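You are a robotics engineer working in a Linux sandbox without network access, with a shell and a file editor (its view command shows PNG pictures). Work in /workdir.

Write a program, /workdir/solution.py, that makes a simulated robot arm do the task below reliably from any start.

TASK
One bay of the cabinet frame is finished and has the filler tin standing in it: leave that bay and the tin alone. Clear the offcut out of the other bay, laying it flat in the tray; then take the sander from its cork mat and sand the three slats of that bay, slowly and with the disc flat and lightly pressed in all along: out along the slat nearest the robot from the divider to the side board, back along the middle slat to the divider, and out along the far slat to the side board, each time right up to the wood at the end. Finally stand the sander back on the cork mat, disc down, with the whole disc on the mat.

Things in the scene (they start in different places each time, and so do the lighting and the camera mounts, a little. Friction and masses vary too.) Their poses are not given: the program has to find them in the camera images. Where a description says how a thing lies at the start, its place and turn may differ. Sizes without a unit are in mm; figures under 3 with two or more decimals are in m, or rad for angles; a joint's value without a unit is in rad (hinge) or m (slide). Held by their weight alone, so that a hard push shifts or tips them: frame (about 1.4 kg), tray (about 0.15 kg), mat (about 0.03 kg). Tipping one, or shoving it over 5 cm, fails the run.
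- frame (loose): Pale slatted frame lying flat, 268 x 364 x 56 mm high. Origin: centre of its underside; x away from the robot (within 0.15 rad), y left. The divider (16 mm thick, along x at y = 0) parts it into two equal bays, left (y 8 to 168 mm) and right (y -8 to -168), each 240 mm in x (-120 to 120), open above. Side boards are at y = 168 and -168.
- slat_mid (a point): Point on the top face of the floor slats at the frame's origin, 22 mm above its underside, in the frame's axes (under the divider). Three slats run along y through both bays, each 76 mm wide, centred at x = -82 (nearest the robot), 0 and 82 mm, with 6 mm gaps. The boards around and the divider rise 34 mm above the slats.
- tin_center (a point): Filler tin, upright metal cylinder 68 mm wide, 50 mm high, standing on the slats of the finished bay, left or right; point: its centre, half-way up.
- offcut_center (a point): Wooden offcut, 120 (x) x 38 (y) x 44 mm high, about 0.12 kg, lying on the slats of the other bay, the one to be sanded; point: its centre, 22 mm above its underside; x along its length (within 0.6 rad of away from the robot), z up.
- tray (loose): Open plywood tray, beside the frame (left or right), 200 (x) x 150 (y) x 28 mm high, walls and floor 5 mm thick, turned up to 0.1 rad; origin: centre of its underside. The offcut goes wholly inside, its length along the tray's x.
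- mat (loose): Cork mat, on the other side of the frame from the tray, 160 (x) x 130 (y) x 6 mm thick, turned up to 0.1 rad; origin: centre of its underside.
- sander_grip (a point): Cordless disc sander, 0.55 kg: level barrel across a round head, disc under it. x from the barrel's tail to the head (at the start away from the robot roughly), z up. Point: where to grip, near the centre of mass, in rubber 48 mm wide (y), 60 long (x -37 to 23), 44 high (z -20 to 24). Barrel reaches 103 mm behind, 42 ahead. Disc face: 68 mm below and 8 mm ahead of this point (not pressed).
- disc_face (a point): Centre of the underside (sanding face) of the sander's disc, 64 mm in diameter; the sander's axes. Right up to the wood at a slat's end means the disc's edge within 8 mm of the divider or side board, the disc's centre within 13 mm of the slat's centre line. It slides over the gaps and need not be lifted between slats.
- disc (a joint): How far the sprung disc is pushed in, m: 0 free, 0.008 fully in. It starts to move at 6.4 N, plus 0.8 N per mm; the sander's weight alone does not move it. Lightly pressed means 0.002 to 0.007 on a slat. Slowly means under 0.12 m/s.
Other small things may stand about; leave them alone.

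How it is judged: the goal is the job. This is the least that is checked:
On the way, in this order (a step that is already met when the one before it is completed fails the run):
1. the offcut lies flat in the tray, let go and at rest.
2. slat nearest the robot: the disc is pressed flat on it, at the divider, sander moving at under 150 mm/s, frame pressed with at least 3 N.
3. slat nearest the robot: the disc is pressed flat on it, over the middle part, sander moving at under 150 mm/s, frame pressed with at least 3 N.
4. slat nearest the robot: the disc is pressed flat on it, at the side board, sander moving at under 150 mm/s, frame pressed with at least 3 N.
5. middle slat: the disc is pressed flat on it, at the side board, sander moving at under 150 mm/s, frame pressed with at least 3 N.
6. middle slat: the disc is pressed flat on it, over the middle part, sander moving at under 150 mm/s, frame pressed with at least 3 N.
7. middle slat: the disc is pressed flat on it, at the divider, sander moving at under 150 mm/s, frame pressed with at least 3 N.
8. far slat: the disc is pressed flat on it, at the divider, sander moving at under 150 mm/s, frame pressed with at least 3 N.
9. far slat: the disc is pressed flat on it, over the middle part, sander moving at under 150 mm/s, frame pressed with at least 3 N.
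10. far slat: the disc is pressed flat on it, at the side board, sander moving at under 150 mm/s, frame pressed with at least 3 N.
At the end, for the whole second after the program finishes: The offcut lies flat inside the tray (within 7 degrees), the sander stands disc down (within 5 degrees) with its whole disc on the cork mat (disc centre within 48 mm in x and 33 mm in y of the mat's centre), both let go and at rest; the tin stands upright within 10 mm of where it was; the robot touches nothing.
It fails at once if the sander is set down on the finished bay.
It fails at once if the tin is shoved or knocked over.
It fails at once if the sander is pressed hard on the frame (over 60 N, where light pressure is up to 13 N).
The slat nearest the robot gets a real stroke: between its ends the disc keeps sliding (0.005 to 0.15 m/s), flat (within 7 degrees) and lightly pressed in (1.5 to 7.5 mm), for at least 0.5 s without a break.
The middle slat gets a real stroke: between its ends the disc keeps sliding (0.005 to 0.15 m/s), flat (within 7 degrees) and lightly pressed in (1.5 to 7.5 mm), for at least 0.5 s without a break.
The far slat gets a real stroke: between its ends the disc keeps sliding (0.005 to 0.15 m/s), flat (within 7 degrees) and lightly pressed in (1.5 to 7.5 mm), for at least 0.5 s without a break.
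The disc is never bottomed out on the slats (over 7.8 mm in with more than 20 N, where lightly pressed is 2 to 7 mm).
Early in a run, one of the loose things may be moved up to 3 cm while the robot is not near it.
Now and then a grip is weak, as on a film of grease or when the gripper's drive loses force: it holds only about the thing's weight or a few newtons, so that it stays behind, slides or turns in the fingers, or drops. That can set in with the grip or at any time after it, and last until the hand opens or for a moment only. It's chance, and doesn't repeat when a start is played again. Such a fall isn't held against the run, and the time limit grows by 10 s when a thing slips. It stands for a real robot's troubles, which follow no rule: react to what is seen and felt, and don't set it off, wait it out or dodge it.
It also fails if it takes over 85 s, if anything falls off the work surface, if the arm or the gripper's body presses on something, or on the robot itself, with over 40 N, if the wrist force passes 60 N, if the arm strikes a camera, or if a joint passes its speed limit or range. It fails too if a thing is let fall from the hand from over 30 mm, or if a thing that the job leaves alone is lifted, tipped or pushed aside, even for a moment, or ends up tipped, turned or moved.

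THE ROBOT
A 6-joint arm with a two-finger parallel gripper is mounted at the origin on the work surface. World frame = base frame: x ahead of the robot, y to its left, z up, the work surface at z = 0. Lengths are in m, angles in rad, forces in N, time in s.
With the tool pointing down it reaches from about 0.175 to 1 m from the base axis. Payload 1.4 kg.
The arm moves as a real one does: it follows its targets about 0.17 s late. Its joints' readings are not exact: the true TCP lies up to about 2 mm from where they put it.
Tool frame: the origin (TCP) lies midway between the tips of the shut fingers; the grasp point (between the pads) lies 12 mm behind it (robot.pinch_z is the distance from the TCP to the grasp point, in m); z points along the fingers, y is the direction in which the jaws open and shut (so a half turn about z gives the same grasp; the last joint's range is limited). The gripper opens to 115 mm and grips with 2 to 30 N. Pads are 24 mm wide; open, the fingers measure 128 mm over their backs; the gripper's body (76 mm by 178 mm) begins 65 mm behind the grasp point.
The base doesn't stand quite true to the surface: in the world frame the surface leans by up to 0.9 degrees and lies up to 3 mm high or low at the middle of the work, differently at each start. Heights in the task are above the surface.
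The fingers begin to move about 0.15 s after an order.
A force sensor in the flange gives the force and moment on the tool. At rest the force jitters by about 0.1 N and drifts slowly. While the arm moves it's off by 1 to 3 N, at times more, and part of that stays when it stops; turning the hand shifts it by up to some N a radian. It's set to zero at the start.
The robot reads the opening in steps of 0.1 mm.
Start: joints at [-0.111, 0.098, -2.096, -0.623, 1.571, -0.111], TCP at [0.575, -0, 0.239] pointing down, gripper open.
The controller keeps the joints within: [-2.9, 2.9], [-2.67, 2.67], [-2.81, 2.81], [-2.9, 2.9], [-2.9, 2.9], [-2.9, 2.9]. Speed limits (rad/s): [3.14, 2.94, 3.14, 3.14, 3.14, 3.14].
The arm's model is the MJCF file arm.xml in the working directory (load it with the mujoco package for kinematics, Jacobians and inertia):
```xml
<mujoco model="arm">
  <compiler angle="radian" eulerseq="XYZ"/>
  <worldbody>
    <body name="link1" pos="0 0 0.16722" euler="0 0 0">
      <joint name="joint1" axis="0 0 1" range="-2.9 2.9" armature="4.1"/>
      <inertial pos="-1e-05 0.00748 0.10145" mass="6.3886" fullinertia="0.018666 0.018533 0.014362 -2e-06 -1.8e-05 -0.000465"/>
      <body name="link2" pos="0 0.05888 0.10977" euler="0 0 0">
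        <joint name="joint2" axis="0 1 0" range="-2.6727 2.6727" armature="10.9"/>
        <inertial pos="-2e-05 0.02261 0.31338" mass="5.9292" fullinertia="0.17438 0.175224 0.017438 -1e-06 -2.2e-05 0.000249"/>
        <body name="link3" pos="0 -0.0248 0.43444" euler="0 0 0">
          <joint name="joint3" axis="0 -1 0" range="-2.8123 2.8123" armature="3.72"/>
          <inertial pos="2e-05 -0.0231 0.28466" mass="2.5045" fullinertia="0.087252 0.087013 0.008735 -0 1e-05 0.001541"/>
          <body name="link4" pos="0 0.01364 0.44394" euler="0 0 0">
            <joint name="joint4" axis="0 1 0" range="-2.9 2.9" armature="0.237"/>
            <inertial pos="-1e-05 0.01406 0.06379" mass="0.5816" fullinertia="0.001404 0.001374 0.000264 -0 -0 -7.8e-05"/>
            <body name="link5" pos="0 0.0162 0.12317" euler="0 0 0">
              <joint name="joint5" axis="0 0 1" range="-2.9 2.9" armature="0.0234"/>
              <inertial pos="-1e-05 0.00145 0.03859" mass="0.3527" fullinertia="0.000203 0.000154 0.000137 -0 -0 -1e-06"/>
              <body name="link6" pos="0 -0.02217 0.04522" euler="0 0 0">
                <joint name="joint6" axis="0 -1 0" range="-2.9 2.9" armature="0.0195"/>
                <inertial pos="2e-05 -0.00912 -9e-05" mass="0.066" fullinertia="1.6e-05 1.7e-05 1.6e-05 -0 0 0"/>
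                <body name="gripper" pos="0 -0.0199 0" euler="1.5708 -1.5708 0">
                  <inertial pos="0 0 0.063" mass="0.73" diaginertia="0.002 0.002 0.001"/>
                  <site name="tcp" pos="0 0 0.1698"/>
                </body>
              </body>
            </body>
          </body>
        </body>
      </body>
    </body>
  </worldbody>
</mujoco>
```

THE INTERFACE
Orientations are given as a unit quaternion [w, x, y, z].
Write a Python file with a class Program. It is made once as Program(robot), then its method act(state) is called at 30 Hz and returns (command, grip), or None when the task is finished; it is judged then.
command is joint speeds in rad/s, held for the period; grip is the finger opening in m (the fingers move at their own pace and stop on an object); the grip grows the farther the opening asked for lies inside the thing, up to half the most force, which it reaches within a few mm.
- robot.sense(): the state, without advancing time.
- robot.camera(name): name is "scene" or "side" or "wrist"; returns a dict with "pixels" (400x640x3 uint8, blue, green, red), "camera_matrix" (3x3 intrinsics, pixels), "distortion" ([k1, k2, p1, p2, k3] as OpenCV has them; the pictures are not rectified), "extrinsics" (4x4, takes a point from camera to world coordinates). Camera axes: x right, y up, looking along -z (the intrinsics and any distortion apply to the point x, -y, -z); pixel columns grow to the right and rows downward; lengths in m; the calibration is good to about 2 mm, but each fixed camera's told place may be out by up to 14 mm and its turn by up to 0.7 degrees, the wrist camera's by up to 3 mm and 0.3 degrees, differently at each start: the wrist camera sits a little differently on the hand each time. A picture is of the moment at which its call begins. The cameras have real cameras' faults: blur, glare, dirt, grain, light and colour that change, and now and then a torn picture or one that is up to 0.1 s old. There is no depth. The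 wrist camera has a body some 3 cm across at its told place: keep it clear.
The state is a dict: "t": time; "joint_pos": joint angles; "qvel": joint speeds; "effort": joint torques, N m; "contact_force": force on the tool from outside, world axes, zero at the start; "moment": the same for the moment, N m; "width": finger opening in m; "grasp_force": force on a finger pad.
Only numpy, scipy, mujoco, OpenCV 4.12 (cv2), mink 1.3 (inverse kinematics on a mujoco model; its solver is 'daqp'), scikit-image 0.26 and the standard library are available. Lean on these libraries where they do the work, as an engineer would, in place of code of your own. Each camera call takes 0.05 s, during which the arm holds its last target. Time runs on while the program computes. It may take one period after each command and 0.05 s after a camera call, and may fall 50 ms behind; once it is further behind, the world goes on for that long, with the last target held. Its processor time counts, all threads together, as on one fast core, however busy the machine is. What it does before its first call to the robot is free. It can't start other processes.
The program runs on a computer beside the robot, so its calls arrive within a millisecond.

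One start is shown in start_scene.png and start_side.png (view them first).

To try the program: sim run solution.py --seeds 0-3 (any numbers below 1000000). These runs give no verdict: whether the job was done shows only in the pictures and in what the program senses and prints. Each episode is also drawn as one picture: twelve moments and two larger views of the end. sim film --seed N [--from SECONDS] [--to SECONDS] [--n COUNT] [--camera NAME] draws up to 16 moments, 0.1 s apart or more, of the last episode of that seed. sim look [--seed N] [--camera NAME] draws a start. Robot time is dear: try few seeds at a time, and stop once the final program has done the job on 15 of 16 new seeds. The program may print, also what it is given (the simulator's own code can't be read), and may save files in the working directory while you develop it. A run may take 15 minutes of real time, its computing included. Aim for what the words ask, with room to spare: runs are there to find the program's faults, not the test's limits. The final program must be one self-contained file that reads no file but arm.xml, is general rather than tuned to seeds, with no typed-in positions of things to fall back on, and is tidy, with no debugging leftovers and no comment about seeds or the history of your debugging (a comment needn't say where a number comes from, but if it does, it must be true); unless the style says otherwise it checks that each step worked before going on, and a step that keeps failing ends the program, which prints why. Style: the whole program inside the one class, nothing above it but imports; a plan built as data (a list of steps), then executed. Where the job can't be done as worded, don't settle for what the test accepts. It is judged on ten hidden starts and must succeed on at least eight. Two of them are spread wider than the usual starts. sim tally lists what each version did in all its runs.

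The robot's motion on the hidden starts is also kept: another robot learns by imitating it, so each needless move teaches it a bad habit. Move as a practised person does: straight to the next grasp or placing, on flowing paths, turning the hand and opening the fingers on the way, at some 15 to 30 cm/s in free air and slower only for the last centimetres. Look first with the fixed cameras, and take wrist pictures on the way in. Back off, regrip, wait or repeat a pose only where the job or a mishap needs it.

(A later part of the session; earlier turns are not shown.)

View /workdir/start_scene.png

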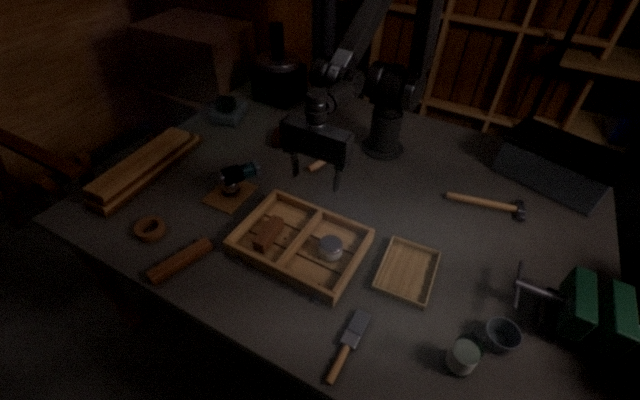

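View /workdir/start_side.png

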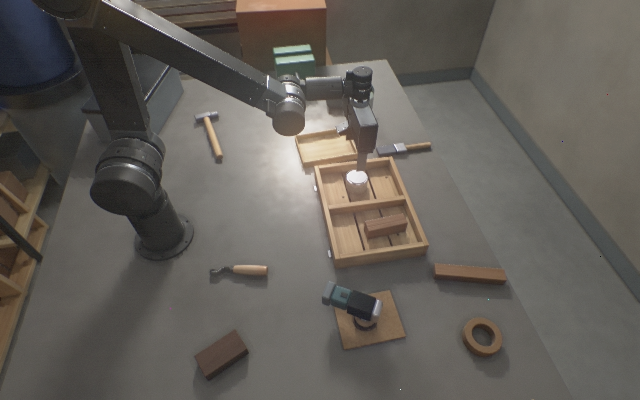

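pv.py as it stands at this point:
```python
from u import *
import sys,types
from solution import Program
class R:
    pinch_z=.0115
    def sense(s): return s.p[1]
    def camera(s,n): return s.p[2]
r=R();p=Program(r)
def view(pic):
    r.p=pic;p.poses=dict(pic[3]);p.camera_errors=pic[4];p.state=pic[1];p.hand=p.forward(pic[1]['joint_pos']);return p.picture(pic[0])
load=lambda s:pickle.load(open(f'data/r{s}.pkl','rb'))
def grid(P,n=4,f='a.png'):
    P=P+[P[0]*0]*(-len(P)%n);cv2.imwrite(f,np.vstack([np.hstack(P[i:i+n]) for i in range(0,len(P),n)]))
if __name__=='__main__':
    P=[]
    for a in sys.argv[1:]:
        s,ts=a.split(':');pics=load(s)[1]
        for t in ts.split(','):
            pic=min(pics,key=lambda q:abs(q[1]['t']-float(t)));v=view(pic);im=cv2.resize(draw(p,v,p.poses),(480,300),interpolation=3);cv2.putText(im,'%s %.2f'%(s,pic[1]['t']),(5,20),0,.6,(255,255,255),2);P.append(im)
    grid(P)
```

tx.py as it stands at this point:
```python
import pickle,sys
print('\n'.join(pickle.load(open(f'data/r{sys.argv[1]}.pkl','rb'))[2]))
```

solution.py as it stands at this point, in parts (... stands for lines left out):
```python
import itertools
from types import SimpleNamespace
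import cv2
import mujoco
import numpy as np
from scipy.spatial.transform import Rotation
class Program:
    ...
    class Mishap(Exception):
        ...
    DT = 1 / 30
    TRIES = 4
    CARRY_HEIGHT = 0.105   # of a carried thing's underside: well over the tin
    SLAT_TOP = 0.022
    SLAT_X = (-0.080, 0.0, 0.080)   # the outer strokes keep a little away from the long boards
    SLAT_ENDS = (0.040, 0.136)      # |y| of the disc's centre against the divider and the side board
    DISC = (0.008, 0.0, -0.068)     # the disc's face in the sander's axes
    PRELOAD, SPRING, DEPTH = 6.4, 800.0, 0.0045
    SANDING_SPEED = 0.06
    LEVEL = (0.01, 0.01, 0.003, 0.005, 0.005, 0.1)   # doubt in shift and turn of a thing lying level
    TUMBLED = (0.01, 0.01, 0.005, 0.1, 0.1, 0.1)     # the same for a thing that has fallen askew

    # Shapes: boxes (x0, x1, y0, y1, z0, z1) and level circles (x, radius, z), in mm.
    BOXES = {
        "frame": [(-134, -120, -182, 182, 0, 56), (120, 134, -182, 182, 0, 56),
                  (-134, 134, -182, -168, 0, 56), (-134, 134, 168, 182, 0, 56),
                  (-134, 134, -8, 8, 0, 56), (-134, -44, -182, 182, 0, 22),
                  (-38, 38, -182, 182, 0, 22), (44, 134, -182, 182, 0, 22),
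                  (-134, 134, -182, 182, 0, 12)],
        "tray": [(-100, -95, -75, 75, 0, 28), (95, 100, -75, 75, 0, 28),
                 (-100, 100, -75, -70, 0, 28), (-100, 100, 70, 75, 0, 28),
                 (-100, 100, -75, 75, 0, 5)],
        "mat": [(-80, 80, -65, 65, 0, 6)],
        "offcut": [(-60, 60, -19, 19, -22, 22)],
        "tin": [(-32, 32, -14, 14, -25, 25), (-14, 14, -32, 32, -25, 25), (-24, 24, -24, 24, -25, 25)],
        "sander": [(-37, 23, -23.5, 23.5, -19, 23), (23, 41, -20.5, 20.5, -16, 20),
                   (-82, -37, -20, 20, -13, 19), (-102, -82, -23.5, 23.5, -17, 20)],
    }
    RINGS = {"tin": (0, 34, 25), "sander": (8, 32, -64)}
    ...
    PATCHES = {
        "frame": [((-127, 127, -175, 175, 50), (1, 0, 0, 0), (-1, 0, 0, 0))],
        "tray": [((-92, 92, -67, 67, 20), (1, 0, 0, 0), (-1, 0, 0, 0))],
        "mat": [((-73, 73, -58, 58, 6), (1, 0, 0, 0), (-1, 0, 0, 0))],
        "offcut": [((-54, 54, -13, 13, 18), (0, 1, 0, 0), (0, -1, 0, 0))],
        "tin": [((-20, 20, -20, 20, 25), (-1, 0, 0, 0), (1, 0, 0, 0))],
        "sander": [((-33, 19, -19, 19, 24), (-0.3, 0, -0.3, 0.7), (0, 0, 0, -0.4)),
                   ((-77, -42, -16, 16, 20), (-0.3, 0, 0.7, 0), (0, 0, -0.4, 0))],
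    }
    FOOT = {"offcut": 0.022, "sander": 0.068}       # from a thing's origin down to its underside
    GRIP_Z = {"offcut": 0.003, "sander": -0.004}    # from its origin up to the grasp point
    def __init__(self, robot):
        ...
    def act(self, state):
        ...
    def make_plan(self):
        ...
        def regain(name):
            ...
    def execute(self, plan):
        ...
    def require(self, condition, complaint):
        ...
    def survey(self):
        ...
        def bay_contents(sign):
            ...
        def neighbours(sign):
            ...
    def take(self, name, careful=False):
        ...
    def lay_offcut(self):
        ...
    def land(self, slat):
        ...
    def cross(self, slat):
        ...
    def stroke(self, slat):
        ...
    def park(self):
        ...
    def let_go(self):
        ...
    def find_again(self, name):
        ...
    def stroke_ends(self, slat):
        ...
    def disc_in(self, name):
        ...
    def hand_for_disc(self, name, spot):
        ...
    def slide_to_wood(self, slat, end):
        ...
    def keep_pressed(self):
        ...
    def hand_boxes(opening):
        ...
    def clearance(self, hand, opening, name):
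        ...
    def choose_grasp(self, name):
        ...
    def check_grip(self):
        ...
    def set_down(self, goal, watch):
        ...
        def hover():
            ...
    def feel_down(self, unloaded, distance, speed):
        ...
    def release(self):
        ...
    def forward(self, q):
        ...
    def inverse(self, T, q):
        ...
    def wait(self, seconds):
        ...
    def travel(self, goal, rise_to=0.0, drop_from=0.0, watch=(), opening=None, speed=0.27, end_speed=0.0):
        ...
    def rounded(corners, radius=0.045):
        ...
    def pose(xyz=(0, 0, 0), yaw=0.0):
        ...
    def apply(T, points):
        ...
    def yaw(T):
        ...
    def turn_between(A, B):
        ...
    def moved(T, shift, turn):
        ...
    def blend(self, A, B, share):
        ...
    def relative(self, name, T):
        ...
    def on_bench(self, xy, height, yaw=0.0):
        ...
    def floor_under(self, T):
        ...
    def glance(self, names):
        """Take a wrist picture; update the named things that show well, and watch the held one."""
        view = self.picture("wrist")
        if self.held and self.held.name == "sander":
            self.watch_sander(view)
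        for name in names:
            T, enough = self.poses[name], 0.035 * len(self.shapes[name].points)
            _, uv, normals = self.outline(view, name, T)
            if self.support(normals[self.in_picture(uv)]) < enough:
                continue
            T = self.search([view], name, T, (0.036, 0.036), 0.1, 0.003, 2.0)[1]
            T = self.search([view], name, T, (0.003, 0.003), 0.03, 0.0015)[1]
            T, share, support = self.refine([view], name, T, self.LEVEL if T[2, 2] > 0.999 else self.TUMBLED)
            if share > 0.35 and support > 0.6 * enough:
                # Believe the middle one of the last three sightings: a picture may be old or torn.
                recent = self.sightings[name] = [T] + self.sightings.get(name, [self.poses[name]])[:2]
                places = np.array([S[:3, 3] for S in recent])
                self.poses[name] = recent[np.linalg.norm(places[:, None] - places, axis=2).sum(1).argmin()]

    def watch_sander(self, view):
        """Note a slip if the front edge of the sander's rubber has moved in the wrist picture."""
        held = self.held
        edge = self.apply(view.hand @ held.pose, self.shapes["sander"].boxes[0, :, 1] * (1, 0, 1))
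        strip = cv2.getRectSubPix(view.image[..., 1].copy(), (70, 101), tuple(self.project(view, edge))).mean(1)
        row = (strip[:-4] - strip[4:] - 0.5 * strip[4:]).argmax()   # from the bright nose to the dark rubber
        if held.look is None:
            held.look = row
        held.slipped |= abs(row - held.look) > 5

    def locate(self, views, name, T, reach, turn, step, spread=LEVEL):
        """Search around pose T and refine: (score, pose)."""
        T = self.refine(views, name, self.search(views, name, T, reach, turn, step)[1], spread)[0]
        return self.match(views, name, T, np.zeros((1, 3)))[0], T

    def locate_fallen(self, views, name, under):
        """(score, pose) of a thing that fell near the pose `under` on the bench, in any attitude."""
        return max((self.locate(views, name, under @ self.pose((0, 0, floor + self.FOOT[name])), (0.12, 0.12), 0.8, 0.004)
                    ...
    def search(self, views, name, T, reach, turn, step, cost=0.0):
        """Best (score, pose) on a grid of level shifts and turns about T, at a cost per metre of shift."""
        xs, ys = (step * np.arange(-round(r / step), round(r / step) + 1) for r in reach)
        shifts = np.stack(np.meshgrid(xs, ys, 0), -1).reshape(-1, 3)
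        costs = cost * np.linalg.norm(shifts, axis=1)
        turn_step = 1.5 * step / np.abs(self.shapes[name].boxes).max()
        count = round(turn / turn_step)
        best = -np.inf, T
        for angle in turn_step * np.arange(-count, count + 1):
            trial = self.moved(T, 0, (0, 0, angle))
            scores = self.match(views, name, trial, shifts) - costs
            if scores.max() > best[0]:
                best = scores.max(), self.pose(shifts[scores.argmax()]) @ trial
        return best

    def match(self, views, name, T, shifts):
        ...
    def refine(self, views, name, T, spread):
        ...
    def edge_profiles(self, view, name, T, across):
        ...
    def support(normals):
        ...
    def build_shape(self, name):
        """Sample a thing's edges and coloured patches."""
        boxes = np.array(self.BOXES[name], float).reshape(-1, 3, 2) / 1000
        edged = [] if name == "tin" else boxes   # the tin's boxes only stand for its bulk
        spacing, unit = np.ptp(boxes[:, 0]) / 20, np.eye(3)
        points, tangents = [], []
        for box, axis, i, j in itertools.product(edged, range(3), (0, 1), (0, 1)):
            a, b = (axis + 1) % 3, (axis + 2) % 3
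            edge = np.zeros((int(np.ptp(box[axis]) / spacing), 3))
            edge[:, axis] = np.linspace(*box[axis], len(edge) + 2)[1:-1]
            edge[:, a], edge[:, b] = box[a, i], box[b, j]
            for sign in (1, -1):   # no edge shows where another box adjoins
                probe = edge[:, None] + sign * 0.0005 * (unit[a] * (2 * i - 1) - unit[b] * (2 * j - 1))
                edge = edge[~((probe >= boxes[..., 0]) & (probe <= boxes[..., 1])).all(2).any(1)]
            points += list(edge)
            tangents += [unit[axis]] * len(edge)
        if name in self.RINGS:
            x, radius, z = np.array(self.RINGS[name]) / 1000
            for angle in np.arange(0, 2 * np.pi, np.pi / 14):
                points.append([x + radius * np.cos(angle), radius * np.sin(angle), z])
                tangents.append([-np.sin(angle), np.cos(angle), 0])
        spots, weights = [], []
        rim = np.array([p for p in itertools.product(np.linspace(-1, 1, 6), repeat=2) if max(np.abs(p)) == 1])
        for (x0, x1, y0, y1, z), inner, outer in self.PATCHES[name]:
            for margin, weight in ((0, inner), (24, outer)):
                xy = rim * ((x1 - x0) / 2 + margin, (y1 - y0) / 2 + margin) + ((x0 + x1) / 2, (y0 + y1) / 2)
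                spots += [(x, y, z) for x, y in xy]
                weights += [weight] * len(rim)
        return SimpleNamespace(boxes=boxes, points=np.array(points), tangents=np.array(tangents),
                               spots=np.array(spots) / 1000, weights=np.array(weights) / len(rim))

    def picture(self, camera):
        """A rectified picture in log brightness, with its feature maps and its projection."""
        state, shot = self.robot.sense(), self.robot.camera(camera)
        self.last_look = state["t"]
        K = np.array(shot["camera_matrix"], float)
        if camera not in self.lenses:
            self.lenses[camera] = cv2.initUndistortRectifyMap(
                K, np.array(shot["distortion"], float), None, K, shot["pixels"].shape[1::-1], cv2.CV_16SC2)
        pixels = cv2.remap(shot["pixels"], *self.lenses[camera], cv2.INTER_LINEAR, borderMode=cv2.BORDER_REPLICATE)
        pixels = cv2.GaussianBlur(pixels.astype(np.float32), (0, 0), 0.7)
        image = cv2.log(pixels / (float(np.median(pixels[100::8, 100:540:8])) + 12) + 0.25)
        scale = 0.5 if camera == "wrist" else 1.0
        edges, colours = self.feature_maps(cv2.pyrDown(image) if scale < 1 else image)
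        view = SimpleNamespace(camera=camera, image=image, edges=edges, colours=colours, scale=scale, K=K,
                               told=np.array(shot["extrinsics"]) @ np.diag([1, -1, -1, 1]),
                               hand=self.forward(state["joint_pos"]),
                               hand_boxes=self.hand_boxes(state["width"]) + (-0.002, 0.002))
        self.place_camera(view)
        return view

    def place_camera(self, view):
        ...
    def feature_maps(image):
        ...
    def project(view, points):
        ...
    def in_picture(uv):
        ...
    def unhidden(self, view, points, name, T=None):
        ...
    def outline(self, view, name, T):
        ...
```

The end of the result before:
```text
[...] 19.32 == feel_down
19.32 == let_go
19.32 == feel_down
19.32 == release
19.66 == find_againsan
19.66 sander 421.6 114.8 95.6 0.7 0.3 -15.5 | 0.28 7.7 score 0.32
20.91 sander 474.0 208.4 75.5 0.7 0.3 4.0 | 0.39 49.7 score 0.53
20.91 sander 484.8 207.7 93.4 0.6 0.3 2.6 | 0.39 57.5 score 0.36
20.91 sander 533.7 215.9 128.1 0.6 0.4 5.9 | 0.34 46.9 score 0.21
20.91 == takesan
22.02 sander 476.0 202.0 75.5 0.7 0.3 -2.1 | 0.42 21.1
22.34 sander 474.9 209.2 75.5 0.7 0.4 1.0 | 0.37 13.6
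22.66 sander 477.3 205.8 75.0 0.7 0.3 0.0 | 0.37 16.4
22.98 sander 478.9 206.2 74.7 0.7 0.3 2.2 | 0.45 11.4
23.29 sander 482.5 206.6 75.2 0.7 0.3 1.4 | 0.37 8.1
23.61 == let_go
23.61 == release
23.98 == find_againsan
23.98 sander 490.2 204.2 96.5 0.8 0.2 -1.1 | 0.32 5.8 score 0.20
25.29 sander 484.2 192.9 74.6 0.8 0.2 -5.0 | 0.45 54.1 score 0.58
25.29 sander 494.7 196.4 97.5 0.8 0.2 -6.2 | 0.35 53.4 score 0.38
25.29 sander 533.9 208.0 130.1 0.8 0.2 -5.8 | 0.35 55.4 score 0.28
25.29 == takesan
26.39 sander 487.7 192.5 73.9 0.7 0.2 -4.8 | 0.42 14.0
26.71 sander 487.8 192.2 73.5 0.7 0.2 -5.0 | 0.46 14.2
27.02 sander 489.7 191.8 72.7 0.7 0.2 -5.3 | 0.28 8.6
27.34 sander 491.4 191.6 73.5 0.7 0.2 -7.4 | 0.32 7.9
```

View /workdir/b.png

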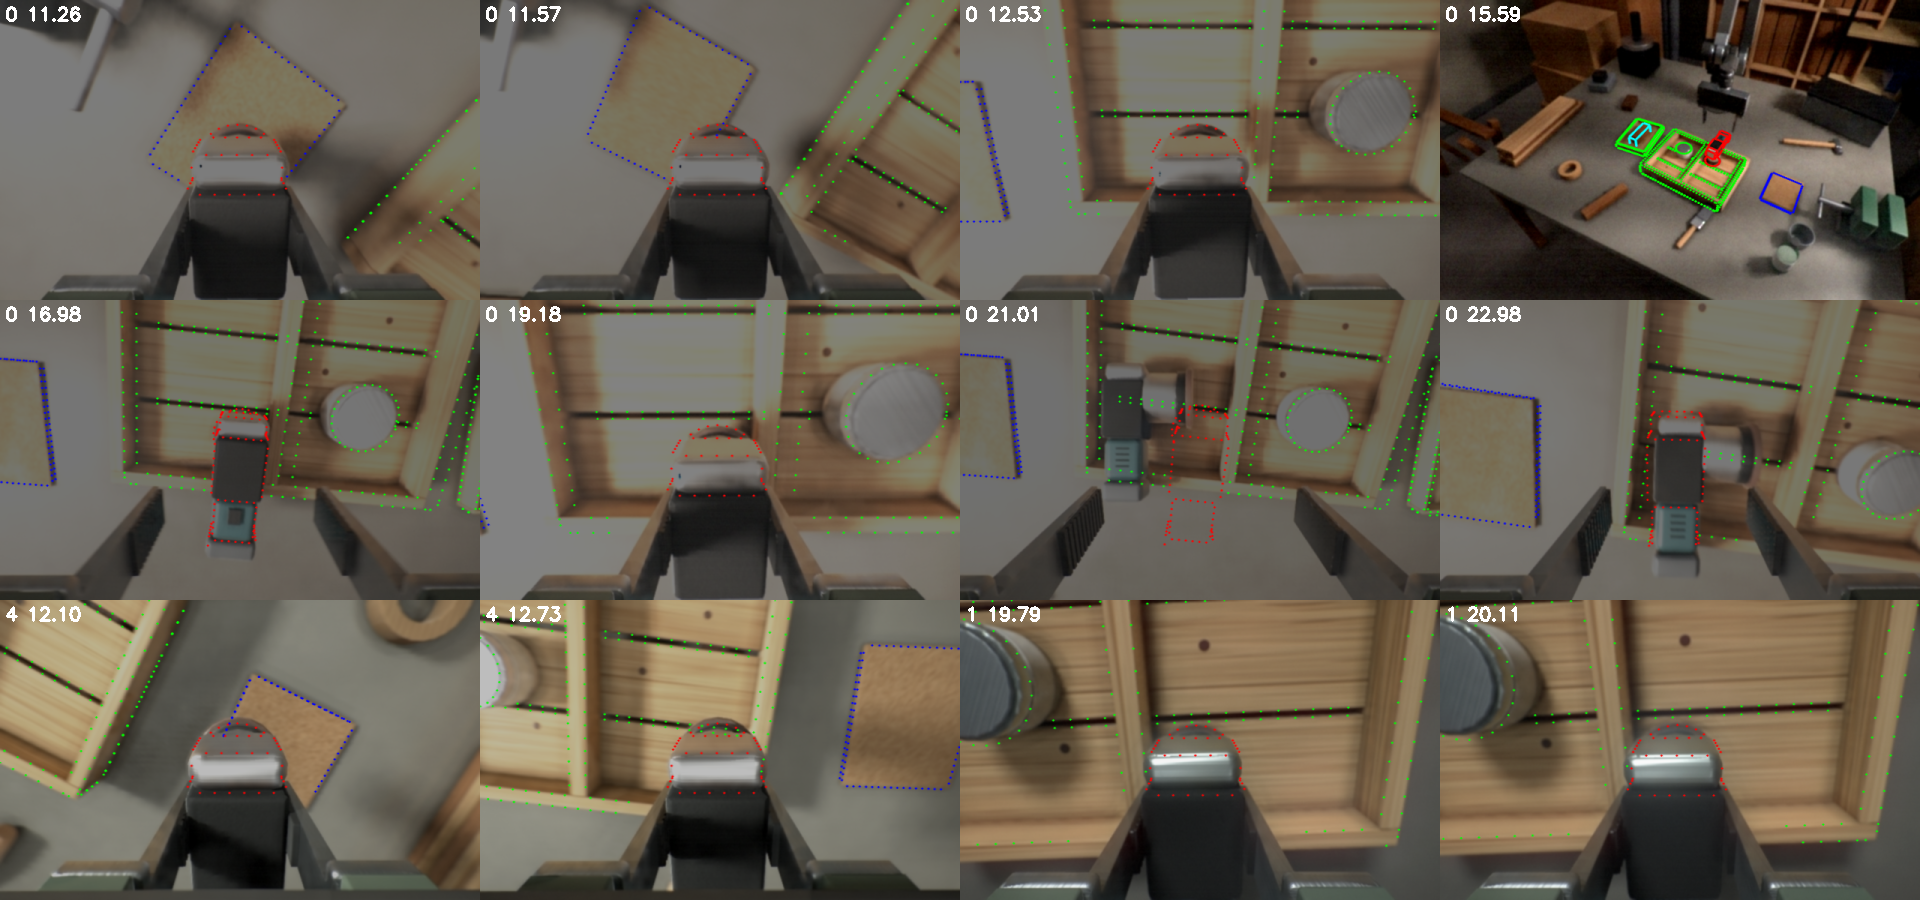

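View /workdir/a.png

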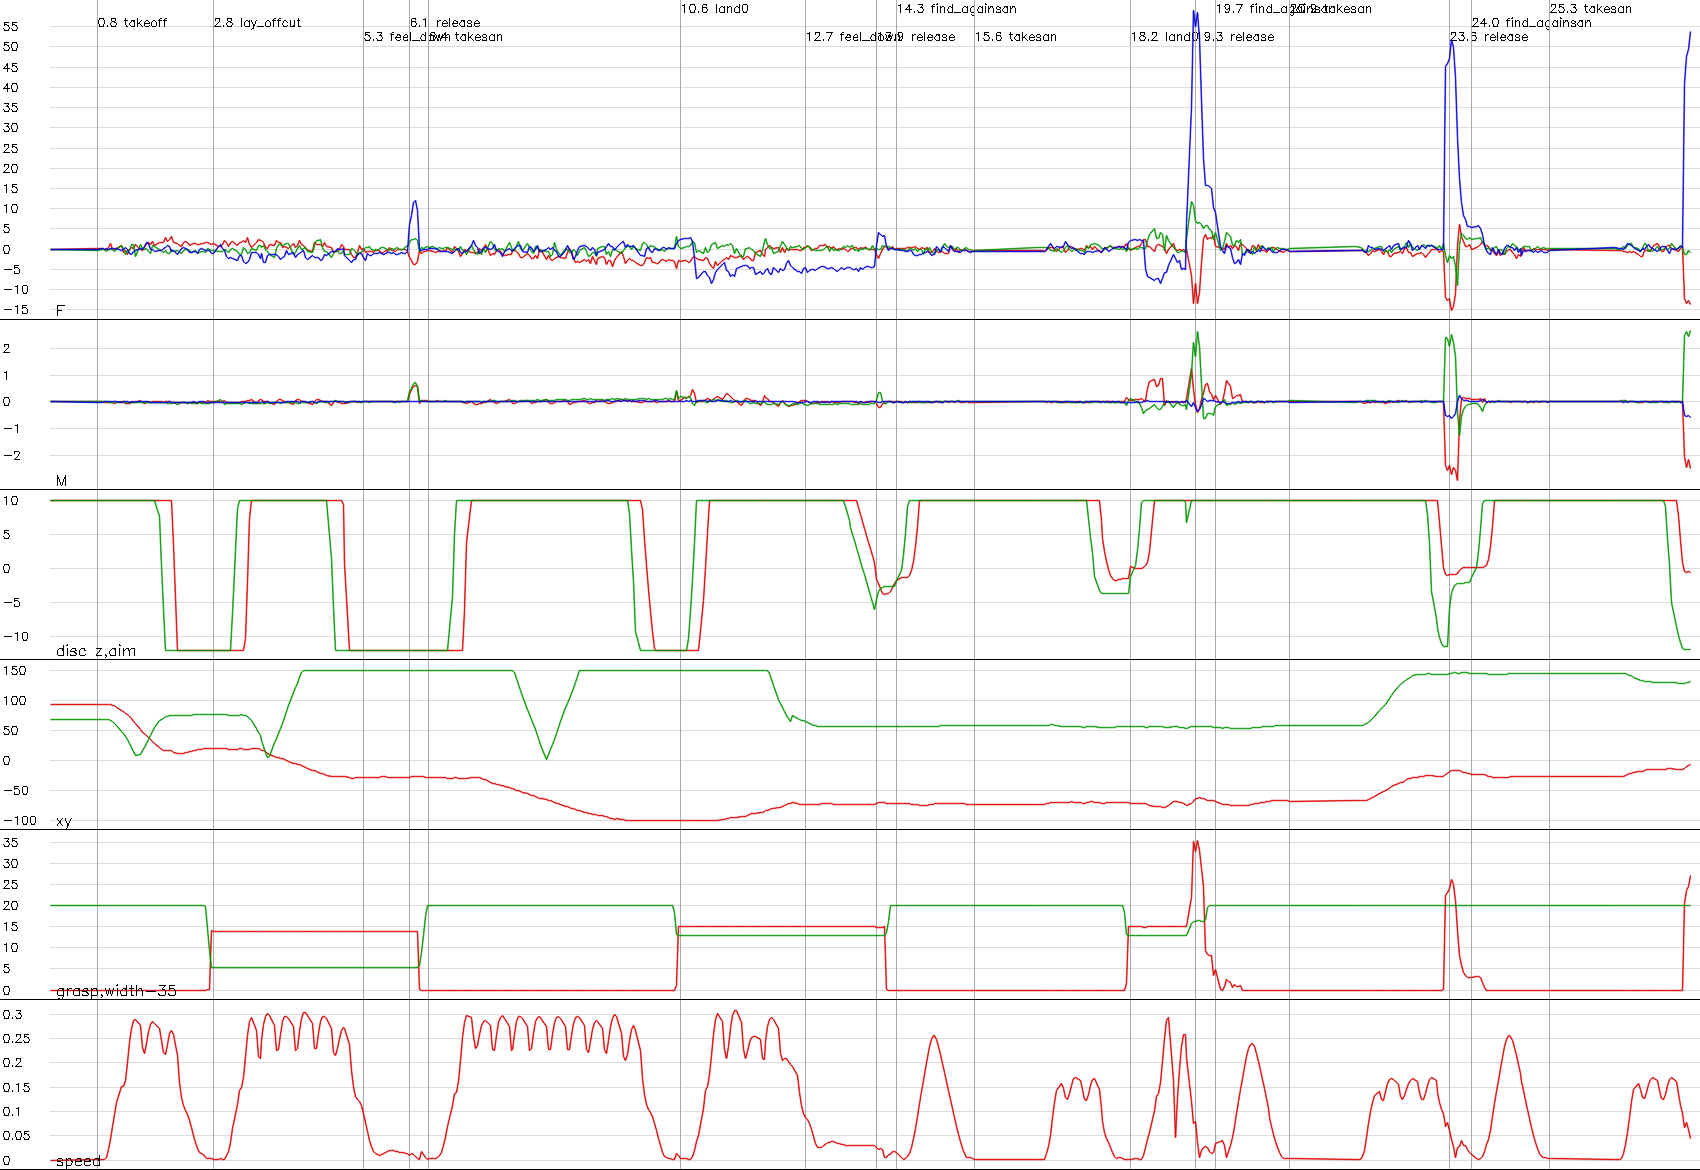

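```bash
cd /workdir; for i in 0 1 2 3 4 5; do cp data/r$i.pkl data/rA$i.pkl; done
python3 - <<'E'
s=open('solution.py').read()
s=s.replace('''    RINGS = {''','''    CREASES = {"frame": [(-120, 120, 8, 168, 22), (-120, 120, -168, -8, 22)], "tray": [(-95, 95, -70, 70, 5)]}
    RINGS = {''').replace("    # Shapes: boxes (x0, x1, y0, y1, z0, z1) and level circles (x, radius, z), in mm.","""    # Shapes in mm: boxes (x0, x1, y0, y1, z0, z1), level rectangles where a floor meets its walls
    # (x0, x1, y0, y1, z) and level circles (x, radius, z).""")
s=s.replace('''        if name in self.RINGS:''','''        for x0, x1, y0, y1, z in self.CREASES.get(name, ()):
            corners = np.array([(x0, y0, z), (x1, y0, z), (x1, y1, z), (x0, y1, z), (x0, y0, z)]) / 1000
            for a, b in itertools.pairwise(corners):
                length = np.linalg.norm(b - a)
                points += list(np.linspace(a, b, int(length / spacing) + 2)[1:-1])
                tangents += [(b - a) / length] * int(length / spacing)
        if name in self.RINGS:''')
open('solution.py','w').write(s)
E
cat > t4.py <<'E'
from pv import *
S=[]
for s in range(6):
    log,pics,txt=load('A%d'%s);W=[q for q in pics if q[0]=='wrist']
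    for cre in (0,1):
        p.CREASES=Program.CREASES if cre else {};p.shapes['frame']=p.build_shape('frame')
        F=W[1][3]['frame'];o=[];n=0;E=[]
        for q in W[1:]:
            if q[1]['t']>19: break
            v=view(q);_,uv,nn=p.outline(v,'frame',F);sup=p.support(nn[p.in_picture(uv)])
            if sup<25: continue
            a,Ta=p.search([v],'frame',F,(.004,.004),0,.002);b,T=p.search([v],'frame',F,(.036,.036),.05,.003);n+=1
            d=(T-F)[:2,3]*1e3
            if abs(d).max()>5:o.append('%.1f:%s %.2f>%.2f'%(q[1]['t'],d.round(),b,a))
            E.append(six(p.refine([v],'frame',Ta,p.LEVEL)[0])-six(F))
        print(s,cre,n,np.median(E,0),np.std(E,0).round(2),o)
    for q in W:
        if q[5] and q[5][0]=='sander':
            v=view(q);S.append(np.repeat(np.exp(v.image[190:310,285:355].mean(1,keepdims=True))-.25,10,1))
    S.append(np.ones((120,4,3))*[0,0,3])
cv2.imwrite('a.png',np.repeat(np.clip(np.hstack(S)*130,0,255),4,0).astype(np.uint8))
E
OMP_NUM_THREADS=1 python3 t4.py; python3 tx.py 0 | grep offcut | head -12
```

View /workdir/a.png

```text
0 0 32 [ 1.82  -0.485  0.845  0.05  -0.01  -0.135] [0.7  0.95 0.57 0.04 0.05 0.11] ['1.4:[  0. -12.] 0.39>0.36', '2.1:[ -3. -15.] 0.18>0.16', '2.8:[ -3. -15.] 0.13>0.13', '3.1:[ -6. -12.] 0.14>0.14', '3.4:[ -6. -12.] 0.20>0.19', '3.7:[  0. -12.] 0.33>0.33', '4.0:[-6.  0.] 0.25>0.25', '4.3:[  0. -15.] 0.11>0.11', '7.3:[  0. -15.] 0.25>0.15', '8.6:[  0. -15.] 0.36>0.38', '8.9:[  0. -18.] 0.36>0.28', '9.2:[  0. -15.] 0.26>0.21', '11.9:[ -3. -27.] 0.27>0.25', '12.2:[  0. -15.] 0.32>0.29', '12.5:[  0. -15.] 0.34>0.35', '14.3:[  0. -12.] 0.23>0.23', '17.0:[ 0. -9.] 0.42>0.44', '17.6:[  0. -12.] 0.29>0.28', '18.2:[  0. -15.] 0.25>0.25', '18.9:[  0. -12.] 0.32>0.35']
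0 1 33 [ 1.81 -0.42  0.96  0.05 -0.02 -0.13] [0.68 0.9  0.61 0.04 0.05 0.11] ['2.1:[ -3. -15.] 0.17>0.17', '2.8:[ -3. -18.] 0.14>0.13', '3.4:[ -6. -12.] 0.19>0.19', '4.7:[  0. -15.] 0.22>0.14', '7.3:[  0. -15.] 0.24>0.14', '8.9:[  0. -18.] 0.33>0.26', '9.2:[  0. -15.] 0.25>0.19', '9.6:[  0. -15.] 0.17>0.15', '11.9:[ -3. -27.] 0.27>0.23', '12.2:[  0. -15.] 0.30>0.28', '12.5:[  0. -15.] 0.32>0.34', '17.0:[ 0. -9.] 0.42>0.44', '17.6:[  0. -12.] 0.27>0.27', '18.2:[  0. -15.] 0.24>0.24']
1 0 26 [-0.25 -0.2   0.13  0.01  0.03 -0.01] [0.77 3.44 1.09 0.03 0.03 0.56] ['1.4:[-9.  0.] 0.66>0.64', '4.0:[  0. -15.] 0.37>0.29', '10.8:[6. 3.] 0.35>0.34', '17.2:[-3.  9.] 0.61>0.46', '18.2:[0. 9.] 0.59>0.46', '18.5:[-3.  9.] 0.62>0.50', '18.9:[0. 9.] 0.46>0.38']
1 1 28 [-0.385 -0.12   0.115  0.02   0.045 -0.04 ] [0.62 3.02 0.75 0.05 0.03 0.56] ['1.4:[-9.  0.] 0.67>0.65', '4.0:[  0. -15.] 0.34>0.27', '6.7:[-12. -15.] 0.24>0.16', '10.8:[6. 3.] 0.34>0.33', '15.8:[-3. 12.] 0.21>0.20', '17.2:[-3.  9.] 0.63>0.48', '18.2:[-3.  9.] 0.61>0.48', '18.5:[-3.  9.] 0.64>0.53', '18.9:[0. 9.] 0.46>0.39']
2 0 28 [-0.165  0.1   -0.05   0.03  -0.01   0.07 ] [0.5  3.02 0.6  0.02 0.01 0.51] ['16.2:[ 0. -9.] 0.25>0.18', '17.6:[ 0. -9.] 0.62>0.44', '18.6:[ 0. -9.] 0.64>0.43', '18.9:[ 0. -9.] 0.64>0.44']
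2 1 28 [-0.16  -0.12   0.285  0.035 -0.015  0.065] [0.64 2.96 0.81 0.03 0.02 0.51] ['16.2:[ 0. -9.] 0.24>0.18', '17.6:[ 0. -9.] 0.61>0.43', '18.6:[ 0. -9.] 0.62>0.43', '18.9:[ 0. -9.] 0.63>0.44']
3 0 25 [ 0.16 -0.02 -0.16  0.02 -0.02  0.01] [0.49 1.45 0.84 0.03 0.02 0.44] ['2.4:[-15.  -3.] 0.20>0.18', '2.9:[-12.   0.] 0.18>0.19', '3.2:[-15.   0.] 0.18>0.18', '7.0:[  0. -15.] 0.25>0.19', '17.8:[0. 9.] 0.67>0.48', '18.8:[0. 9.] 0.66>0.49']
3 1 28 [ 0.195 -0.11  -0.195  0.02  -0.035  0.015] [0.52 1.67 0.93 0.02 0.03 0.48] ['2.4:[-15.  -3.] 0.20>0.19', '7.0:[  0. -15.] 0.23>0.18', '16.4:[-3.  9.] 0.21>0.16', '17.8:[0. 9.] 0.67>0.49', '18.8:[0. 9.] 0.66>0.51']
4 0 34 [-0.29   0.095  0.14  -0.01   0.01  -0.02 ] [0.54 0.43 0.26 0.03 0.01 0.16] ['5.1:[ 3. 12.] 0.20>0.19']
4 1 34 [-0.255  0.12   0.14  -0.02   0.01  -0.03 ] [0.57 0.43 0.32 0.03 0.01 0.15] ['5.1:[ 3. 12.] 0.20>0.17']
5 0 31 [-0.36 -0.78 -0.32  0.03  0.    0.09] [0.45 2.81 0.58 0.04 0.01 0.61] ['2.9:[ 0. -6.] 0.15>0.14', '3.2:[ 0. -6.] 0.15>0.15', '16.3:[ 0. -9.] 0.65>0.45', '17.1:[ 0. -9.] 0.65>0.48', '17.4:[ 0. -9.] 0.65>0.46', '17.7:[ 0. -9.] 0.48>0.35', '18.1:[ 0. -9.] 0.40>0.27', '18.7:[ 0. -9.] 0.34>0.19', '19.0:[ 0. -9.] 0.30>0.18']
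5 1 33 [-0.39 -0.79  0.17  0.04  0.01  0.12] [0.6  2.83 0.63 0.04 0.02 0.59] ['2.9:[ 0. -6.] 0.14>0.13', '3.2:[ 0. -6.] 0.15>0.15', '14.8:[ 0. -9.] 0.24>0.19', '16.3:[ 0. -9.] 0.63>0.43', '17.1:[ 0. -9.] 0.64>0.47', '17.4:[ 0. -9.] 0.63>0.45', '17.7:[ 0. -9.] 0.47>0.33', '18.1:[ 0. -9.] 0.38>0.25', '18.7:[ 0. -9.] 0.32>0.18', '19.0:[ 0. -9.] 0.28>0.18']
0.00 offcut 510.4 161.9 48.2 0.1 0.2 -28.5 | 0.57 50.9 score 0.53
0.00 offcut 436.6 -53.4 47.6 0.1 0.2 1.5 | 0.29 22.5 score 0.27
0.81 offcut 517.2 150.2 47.8 0.1 0.2 -27.0 | 0.33 5.2
1.12 offcut 511.6 152.6 48.3 0.1 0.2 -24.0 | 0.42 7.6
1.44 offcut 522.4 113.1 48.0 0.1 0.2 -23.0 | 0.53 10.1
1.76 offcut 514.8 159.7 48.7 0.1 0.2 -27.5 | 0.46 7.1
2.08 offcut 518.2 152.4 48.3 0.1 0.2 -20.2 | 0.47 12.6
2.76 == lay_offcut
6.39 offcut 421.7 -248.6 26.0 -0.0 0.1 -3.6 | 0.43 6.4
```

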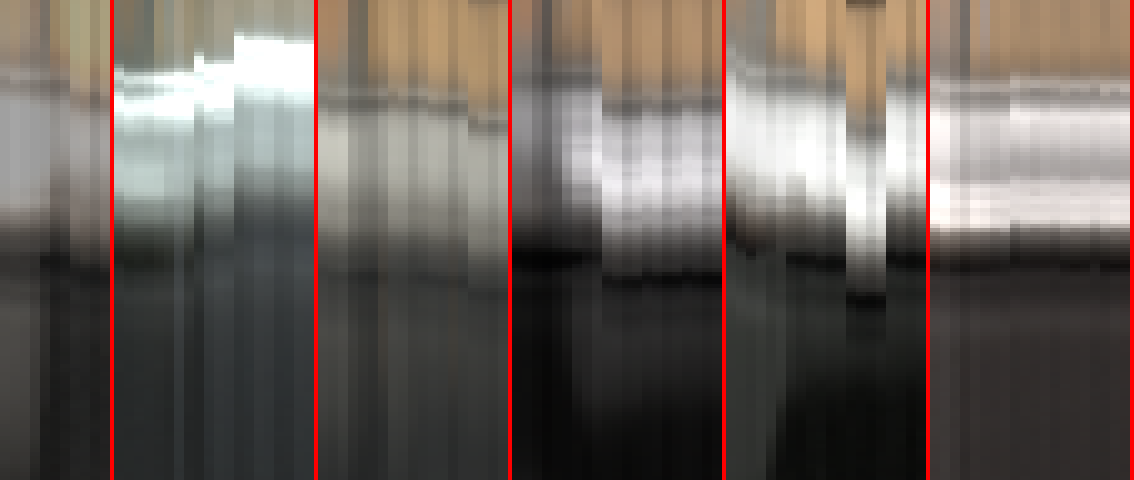

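```bash
cd /workdir; python3 - <<'E'
from pv import *
log,pics,txt=load('A0');P=[]
for q in pics[3:8:2]:
    v=view(q);e=np.linalg.norm(v.edges,axis=2)
    P+=[q[2]['pixels'],*(cv2.cvtColor(cv2.resize((a).astype(np.uint8),(640,400)),8) for a in (e*255,v.colours[...,1]*100))]
grid(P,3)
log,pics,txt=load('A4')
for l in log[::3]:
    if 10.8<l['t']<13.2: print(round(l['t'],2),l['mark'],l['hand'][2,3].round(3),l['contact_force'].round(1),l['moment'].round(2),round(l['grasp_force'],1),round(l['width'],4))
E
```

View /workdir/a.png

```text
10.88 takesan 0.072 [ 1.2 -0.3  0.6] [ 0.   -0.04  0.02] 0.0 0.0776
10.98 takesan 0.072 [ 1.8 -0.   0.5] [ 0.01 -0.04  0.04] 0.0 0.0638
11.08 takesan 0.072 [ 2.6  0.5 -0.6] [-0.04 -0.24 -0.03] 3.0 0.0482
11.23 land0 0.072 [1.8 0.  2.6] [ 0.07 -0.13  0.  ] 14.9 0.0479
11.33 land0 0.071 [ 1.7 -0.7  2.4] [-0.01 -0.09 -0.02] 15.0 0.0479
11.43 land0 0.073 [ 1.2 -0.7 -5.6] [-0.08 -0.05  0.04] 15.0 0.0479
11.58 land0 0.087 [ 1.4 -1.1 -6.9] [-0.03 -0.12  0.01] 15.0 0.0479
11.68 land0 0.105 [ 1.5 -0.7 -7.8] [ 0.03 -0.09  0.02] 15.0 0.0479
11.78 land0 0.133 [ 1.9 -2.  -6. ] [-0.1  -0.09  0.03] 15.0 0.0479
11.93 land0 0.168 [ 1.4 -3.4 -2. ] [-0.23 -0.15  0.04] 15.0 0.0479
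12.03 land0 0.174 [ 1.7 -3.2 -4.9] [-0.05 -0.12  0.01] 15.0 0.0479
12.18 land0 0.173 [ 1.   1.7 -4.4] [ 0.22 -0.09 -0.  ] 15.0 0.0479
12.28 land0 0.174 [ 1.1 -1.8 -5.5] [-0.17 -0.14  0.05] 15.0 0.0479
12.38 land0 0.174 [ 1.3 -2.7 -3.1] [ 0.   -0.12  0.03] 15.0 0.0479
12.53 land0 0.173 [ 0.3 -2.  -6. ] [ 0.01 -0.02  0.01] 15.0 0.0479
12.63 land0 0.174 [ 1.8 -0.6 -4.7] [-0.09 -0.15  0.01] 15.0 0.0479
12.73 land0 0.174 [-0.1  1.1 -6. ] [ 0.03 -0.09  0.01] 15.0 0.0479
12.88 land0 0.173 [ 0.7  0.1 -5.1] [-0.01 -0.03  0.02] 15.0 0.0479
12.98 land0 0.171 [ 1.5  0.1 -3.3] [ 0.05 -0.1  -0.  ] 15.0 0.0479
13.13 land0 0.158 [ 0.7  0.8 -5.7] [ 0.11 -0.08  0.01] 15.0 0.0479
```

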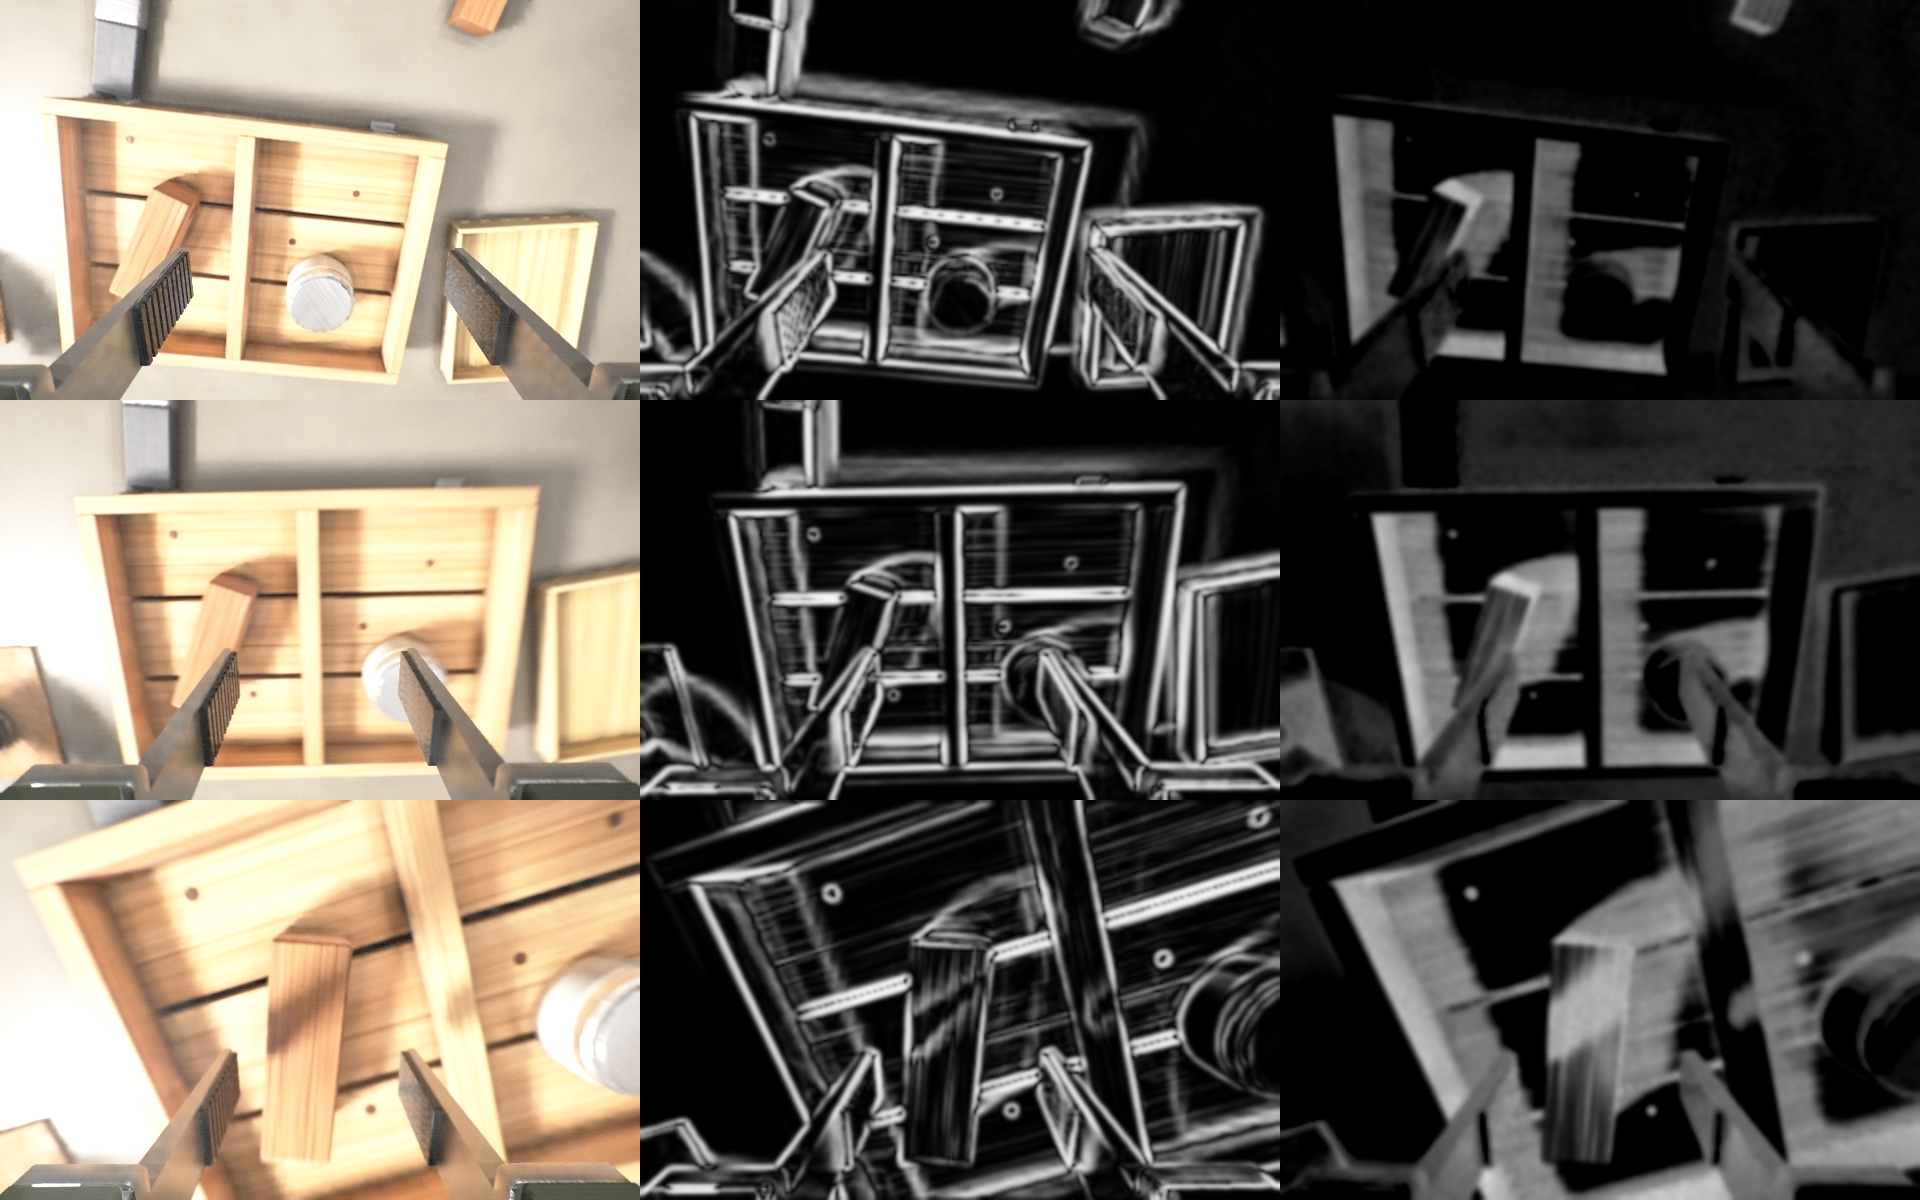

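```bash
cd /workdir; python3 - <<'E'
s=open('solution.py').read()
def rep(a,b):
    global s
    assert s.count(a)==1,a
    s=s.replace(a,b)
rep('''        pixels = cv2.GaussianBlur(pixels.astype(np.float32), (0, 0), 0.7)
''','''        b, g, r = cv2.split(cv2.LUT(pixels, self.TONE))
        clipped = np.clip((pixels[..., 2] - np.float32(243)) / 8, 0, 1)   # there, guess red from green and blue
        r += clipped * np.maximum(0, g * (0.35 + 0.65 * g / np.maximum(b, 0.6 * g + 1)) - r)
        pixels = cv2.GaussianBlur(cv2.merge([b, g, r]), (0, 0), 0.7)
''')
rep('''    FOOT = {''','''    TONE = (np.arange(256) * (1 + 0.25 * np.linspace(0, 1, 256) ** 8)).astype(np.float32)   # spreads highlights
    FOOT = {''')
rep("costs = cost * np.linalg.norm(shifts, axis=1)","costs = cost * np.minimum(1, np.linalg.norm(shifts, axis=1) / 0.012)")
rep("about T, at a cost per metre of shift.","about T; leaving T has a cost.")
rep("0.1, 0.003, 2.0)","0.1, 0.003, cost=0.12)")
a=s.index("    def watch_sander");b=s.index("    def locate(")
s=s[:a]+'''    def watch_sander(self, view):
        """Note a slip if the sander's nose and rubber have moved in the wrist picture since the grip."""
        held = self.held
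        nose = self.apply(view.hand @ held.pose, self.shapes["sander"].boxes[0, :, 1] * (1.15, 0, 1))
        u, v = self.project(view, nose).astype(int)
        strip = view.image[v - 60:v + 60, u - 35:u + 35, 0].mean(1, keepdims=True)
        if held.look is None:
            held.look = strip[30:-30]
        fit = cv2.matchTemplate(strip, held.look, cv2.TM_CCOEFF_NORMED)
        held.slipped |= abs(fit.argmax() - 30) > 5
        return fit.argmax() - 30

'''+s[b:]
open('solution.py','w').write(s)
E
cat > t5.py <<'E'
from pv import *
ref=p.refine;rec=[]
def rf(v,n,*a):
    r=ref(v,n,*a);rec.append((n,p.state['t'],r));return r
p.refine=rf
for s in sys.argv[1:]:
    log,pics,txt=load(s);W=[q for q in pics[3:] if q[0]=='wrist'];rec.clear();p.sightings={};poses=dict(W[0][3]);sh=[];p.held=None;T=[]
    for q in W:
        l=[l for l in log if l['t']<=q[1]['t']+1e-6][-1];m=l['mark']
        if m.startswith('find'):break
        names={'takeoff':('frame','offcut'),'lay_offcut':('tray',),'takesan':('frame','mat','sander'),'land0':('frame',),'park':('mat',)}.get(m,())
        r.p=q;p.state=q[1];p.poses=poses
        if q[5]:poses[q[5][0]]=q[3][q[5][0]]
        t=time.time();p.glance(names);T.append(time.time()-t)
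    print(s,'ms',round(np.mean(T)*1e3),round(max(T)*1e3))
    for n in ('frame','offcut','tray','mat','sander'):
        X=[(t,six(r[0])[[0,1,2,5]],r[1],r[2]) for m,t,r in rec if m==n];ok=[x for x in X if x[2]>.35 and x[3]>.021*len(p.shapes[n].points)]
        if not ok: print('  ',n,'NONE',len(X));continue
        A=np.array([x[1] for x in ok]);md=np.median(A,0)
        print('  ',n,len(ok),'/',len(X),'survey',(six(W[0][3][n])[[0,1,2,5]]-md).round(1),'out:',[(round(x[0],1),(x[1]-md).round().tolist(),round(float(x[2]),2)) for x in ok if abs(x[1]-md).max()>4])
    last=None
    for q in W:
        if q[5] and q[5][0]=='sander':
            if last is None or (q[5][1]!=last).any(): p.held=types.SimpleNamespace(pose=q[5][1],look=None,slipped=False);last=q[5][1];sh.append('|')
            sh.append(str(p.watch_sander(view(q))))
    print('   ',*sh)
E
OMP_NUM_THREADS=1 python3 t5.py A0 A1 A2 A3 A4 A5
```

```text
A0 ms 30 66
   frame 15 / 17 survey [-2.   0.5 -1.2  0.1] out: []
   offcut 5 / 5 survey [-0.6  0.4  0.1 -0.4] out: [(1.1, [2.0, -9.0, 0.0, 3.0], 0.47)]
   tray 4 / 4 survey [-1.  16.7  0.5  0.8] out: [(4.0, [-2.0, 11.0, -1.0, -5.0], 0.55)]
   mat 4 / 4 survey [-2.8  4.3 -0.4 -0.8] out: []
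   sander 4 / 4 survey [-5.   5.7  0.5  0.6] out: []
    | 0 0 0 0 0 0 1 | 0 1 1 2
A1 ms 32 61
   frame 17 / 18 survey [0.3 0.1 0.1 0. ] out: []
   offcut 5 / 5 survey [-0.6  1.3  0.9 -0.5] out: []
   tray 4 / 5 survey [-24.4  25.5   0.2  -1.1] out: []
   mat 5 / 5 survey [-0.9  1.8  0.2 -0.4] out: []
   sander 4 / 4 survey [-1.5  2.5  0.1 -1.6] out: []
    | 0 1 1 1 1 1 1 1 | 0 1 1 1 | 0 1 1 1 | 0 1 1 1
A2 ms 30 62
   frame 17 / 17 survey [ 0.1  0.6 -0.2 -0.1] out: []
   offcut 5 / 5 survey [0.3 0.2 1.5 0.2] out: []
   tray 5 / 5 survey [-15.2 -11.3  -1.1  -0.3] out: [(4.1, [-1.0, 6.0, -1.0, -1.0], 0.86), (4.4, [0.0, 7.0, -1.0, -0.0], 0.67)]
   mat 5 / 5 survey [-4.3  0.3 -0.3  1.9] out: []
   sander 4 / 4 survey [-4.9 -1.6 -0.7 -0.2] out: []
    | 0 1 1 1 1 1 0 | 0 0 0 0 | 0 0 0 0 | 0 0 0 0
A3 ms 33 66
   frame 19 / 20 survey [-0.5  0.2  0.2 -0. ] out: []
   offcut 6 / 6 survey [ 1.5  0.3  0.6 -0.1] out: []
   tray 5 / 5 survey [-20.7   7.6   0.2   0.6] out: []
   mat 6 / 6 survey [-1.4 -2.3  0.5  1. ] out: []
   sander 4 / 5 survey [ 0.7  0.1  0.5 -0.9] out: [(8.6, [-2.0, 4.0, 1.0, 4.0], 0.4)]
    | 0 0 0 1 1 0 0 -1 0 | 0 1 1 1 | 0 1 1 1 | 0 1 1 1
A4 ms 32 64
   frame 19 / 19 survey [ 0.3 -0.   0.   0. ] out: []
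   offcut 6 / 6 survey [-1.2 -0.   0.4 -0.1] out: []
   tray 5 / 5 survey [-19.3   8.3   0.3   0. ] out: []
   mat 3 / 5 survey [-0.1  0.3  1.1 -0.3] out: []
   sander 3 / 4 survey [ 0.7  2.4  0.8 -2. ] out: []
    | 0 2 4 4 5 6 6 7 | 0 1 1 1 | 0 1 1 1 | 0 1 1 1
A5 ms 34 62
   frame 20 / 20 survey [ 0.2  0.1 -0.1 -0. ] out: []
   offcut 5 / 6 survey [-1.5  0.1  1.2  1. ] out: []
   tray 5 / 5 survey [-5.3  8.1  1.  -0.6] out: []
   mat 4 / 4 survey [-0.3 -0.2  0.5  0.1] out: []
   sander 4 / 4 survey [0.1 2.3 0.4 1.5] out: []
    | 0 0 1 0 1 1 0 1 | 0 0 0 0 | 0 1 1 1 | 0 1 1 1
```

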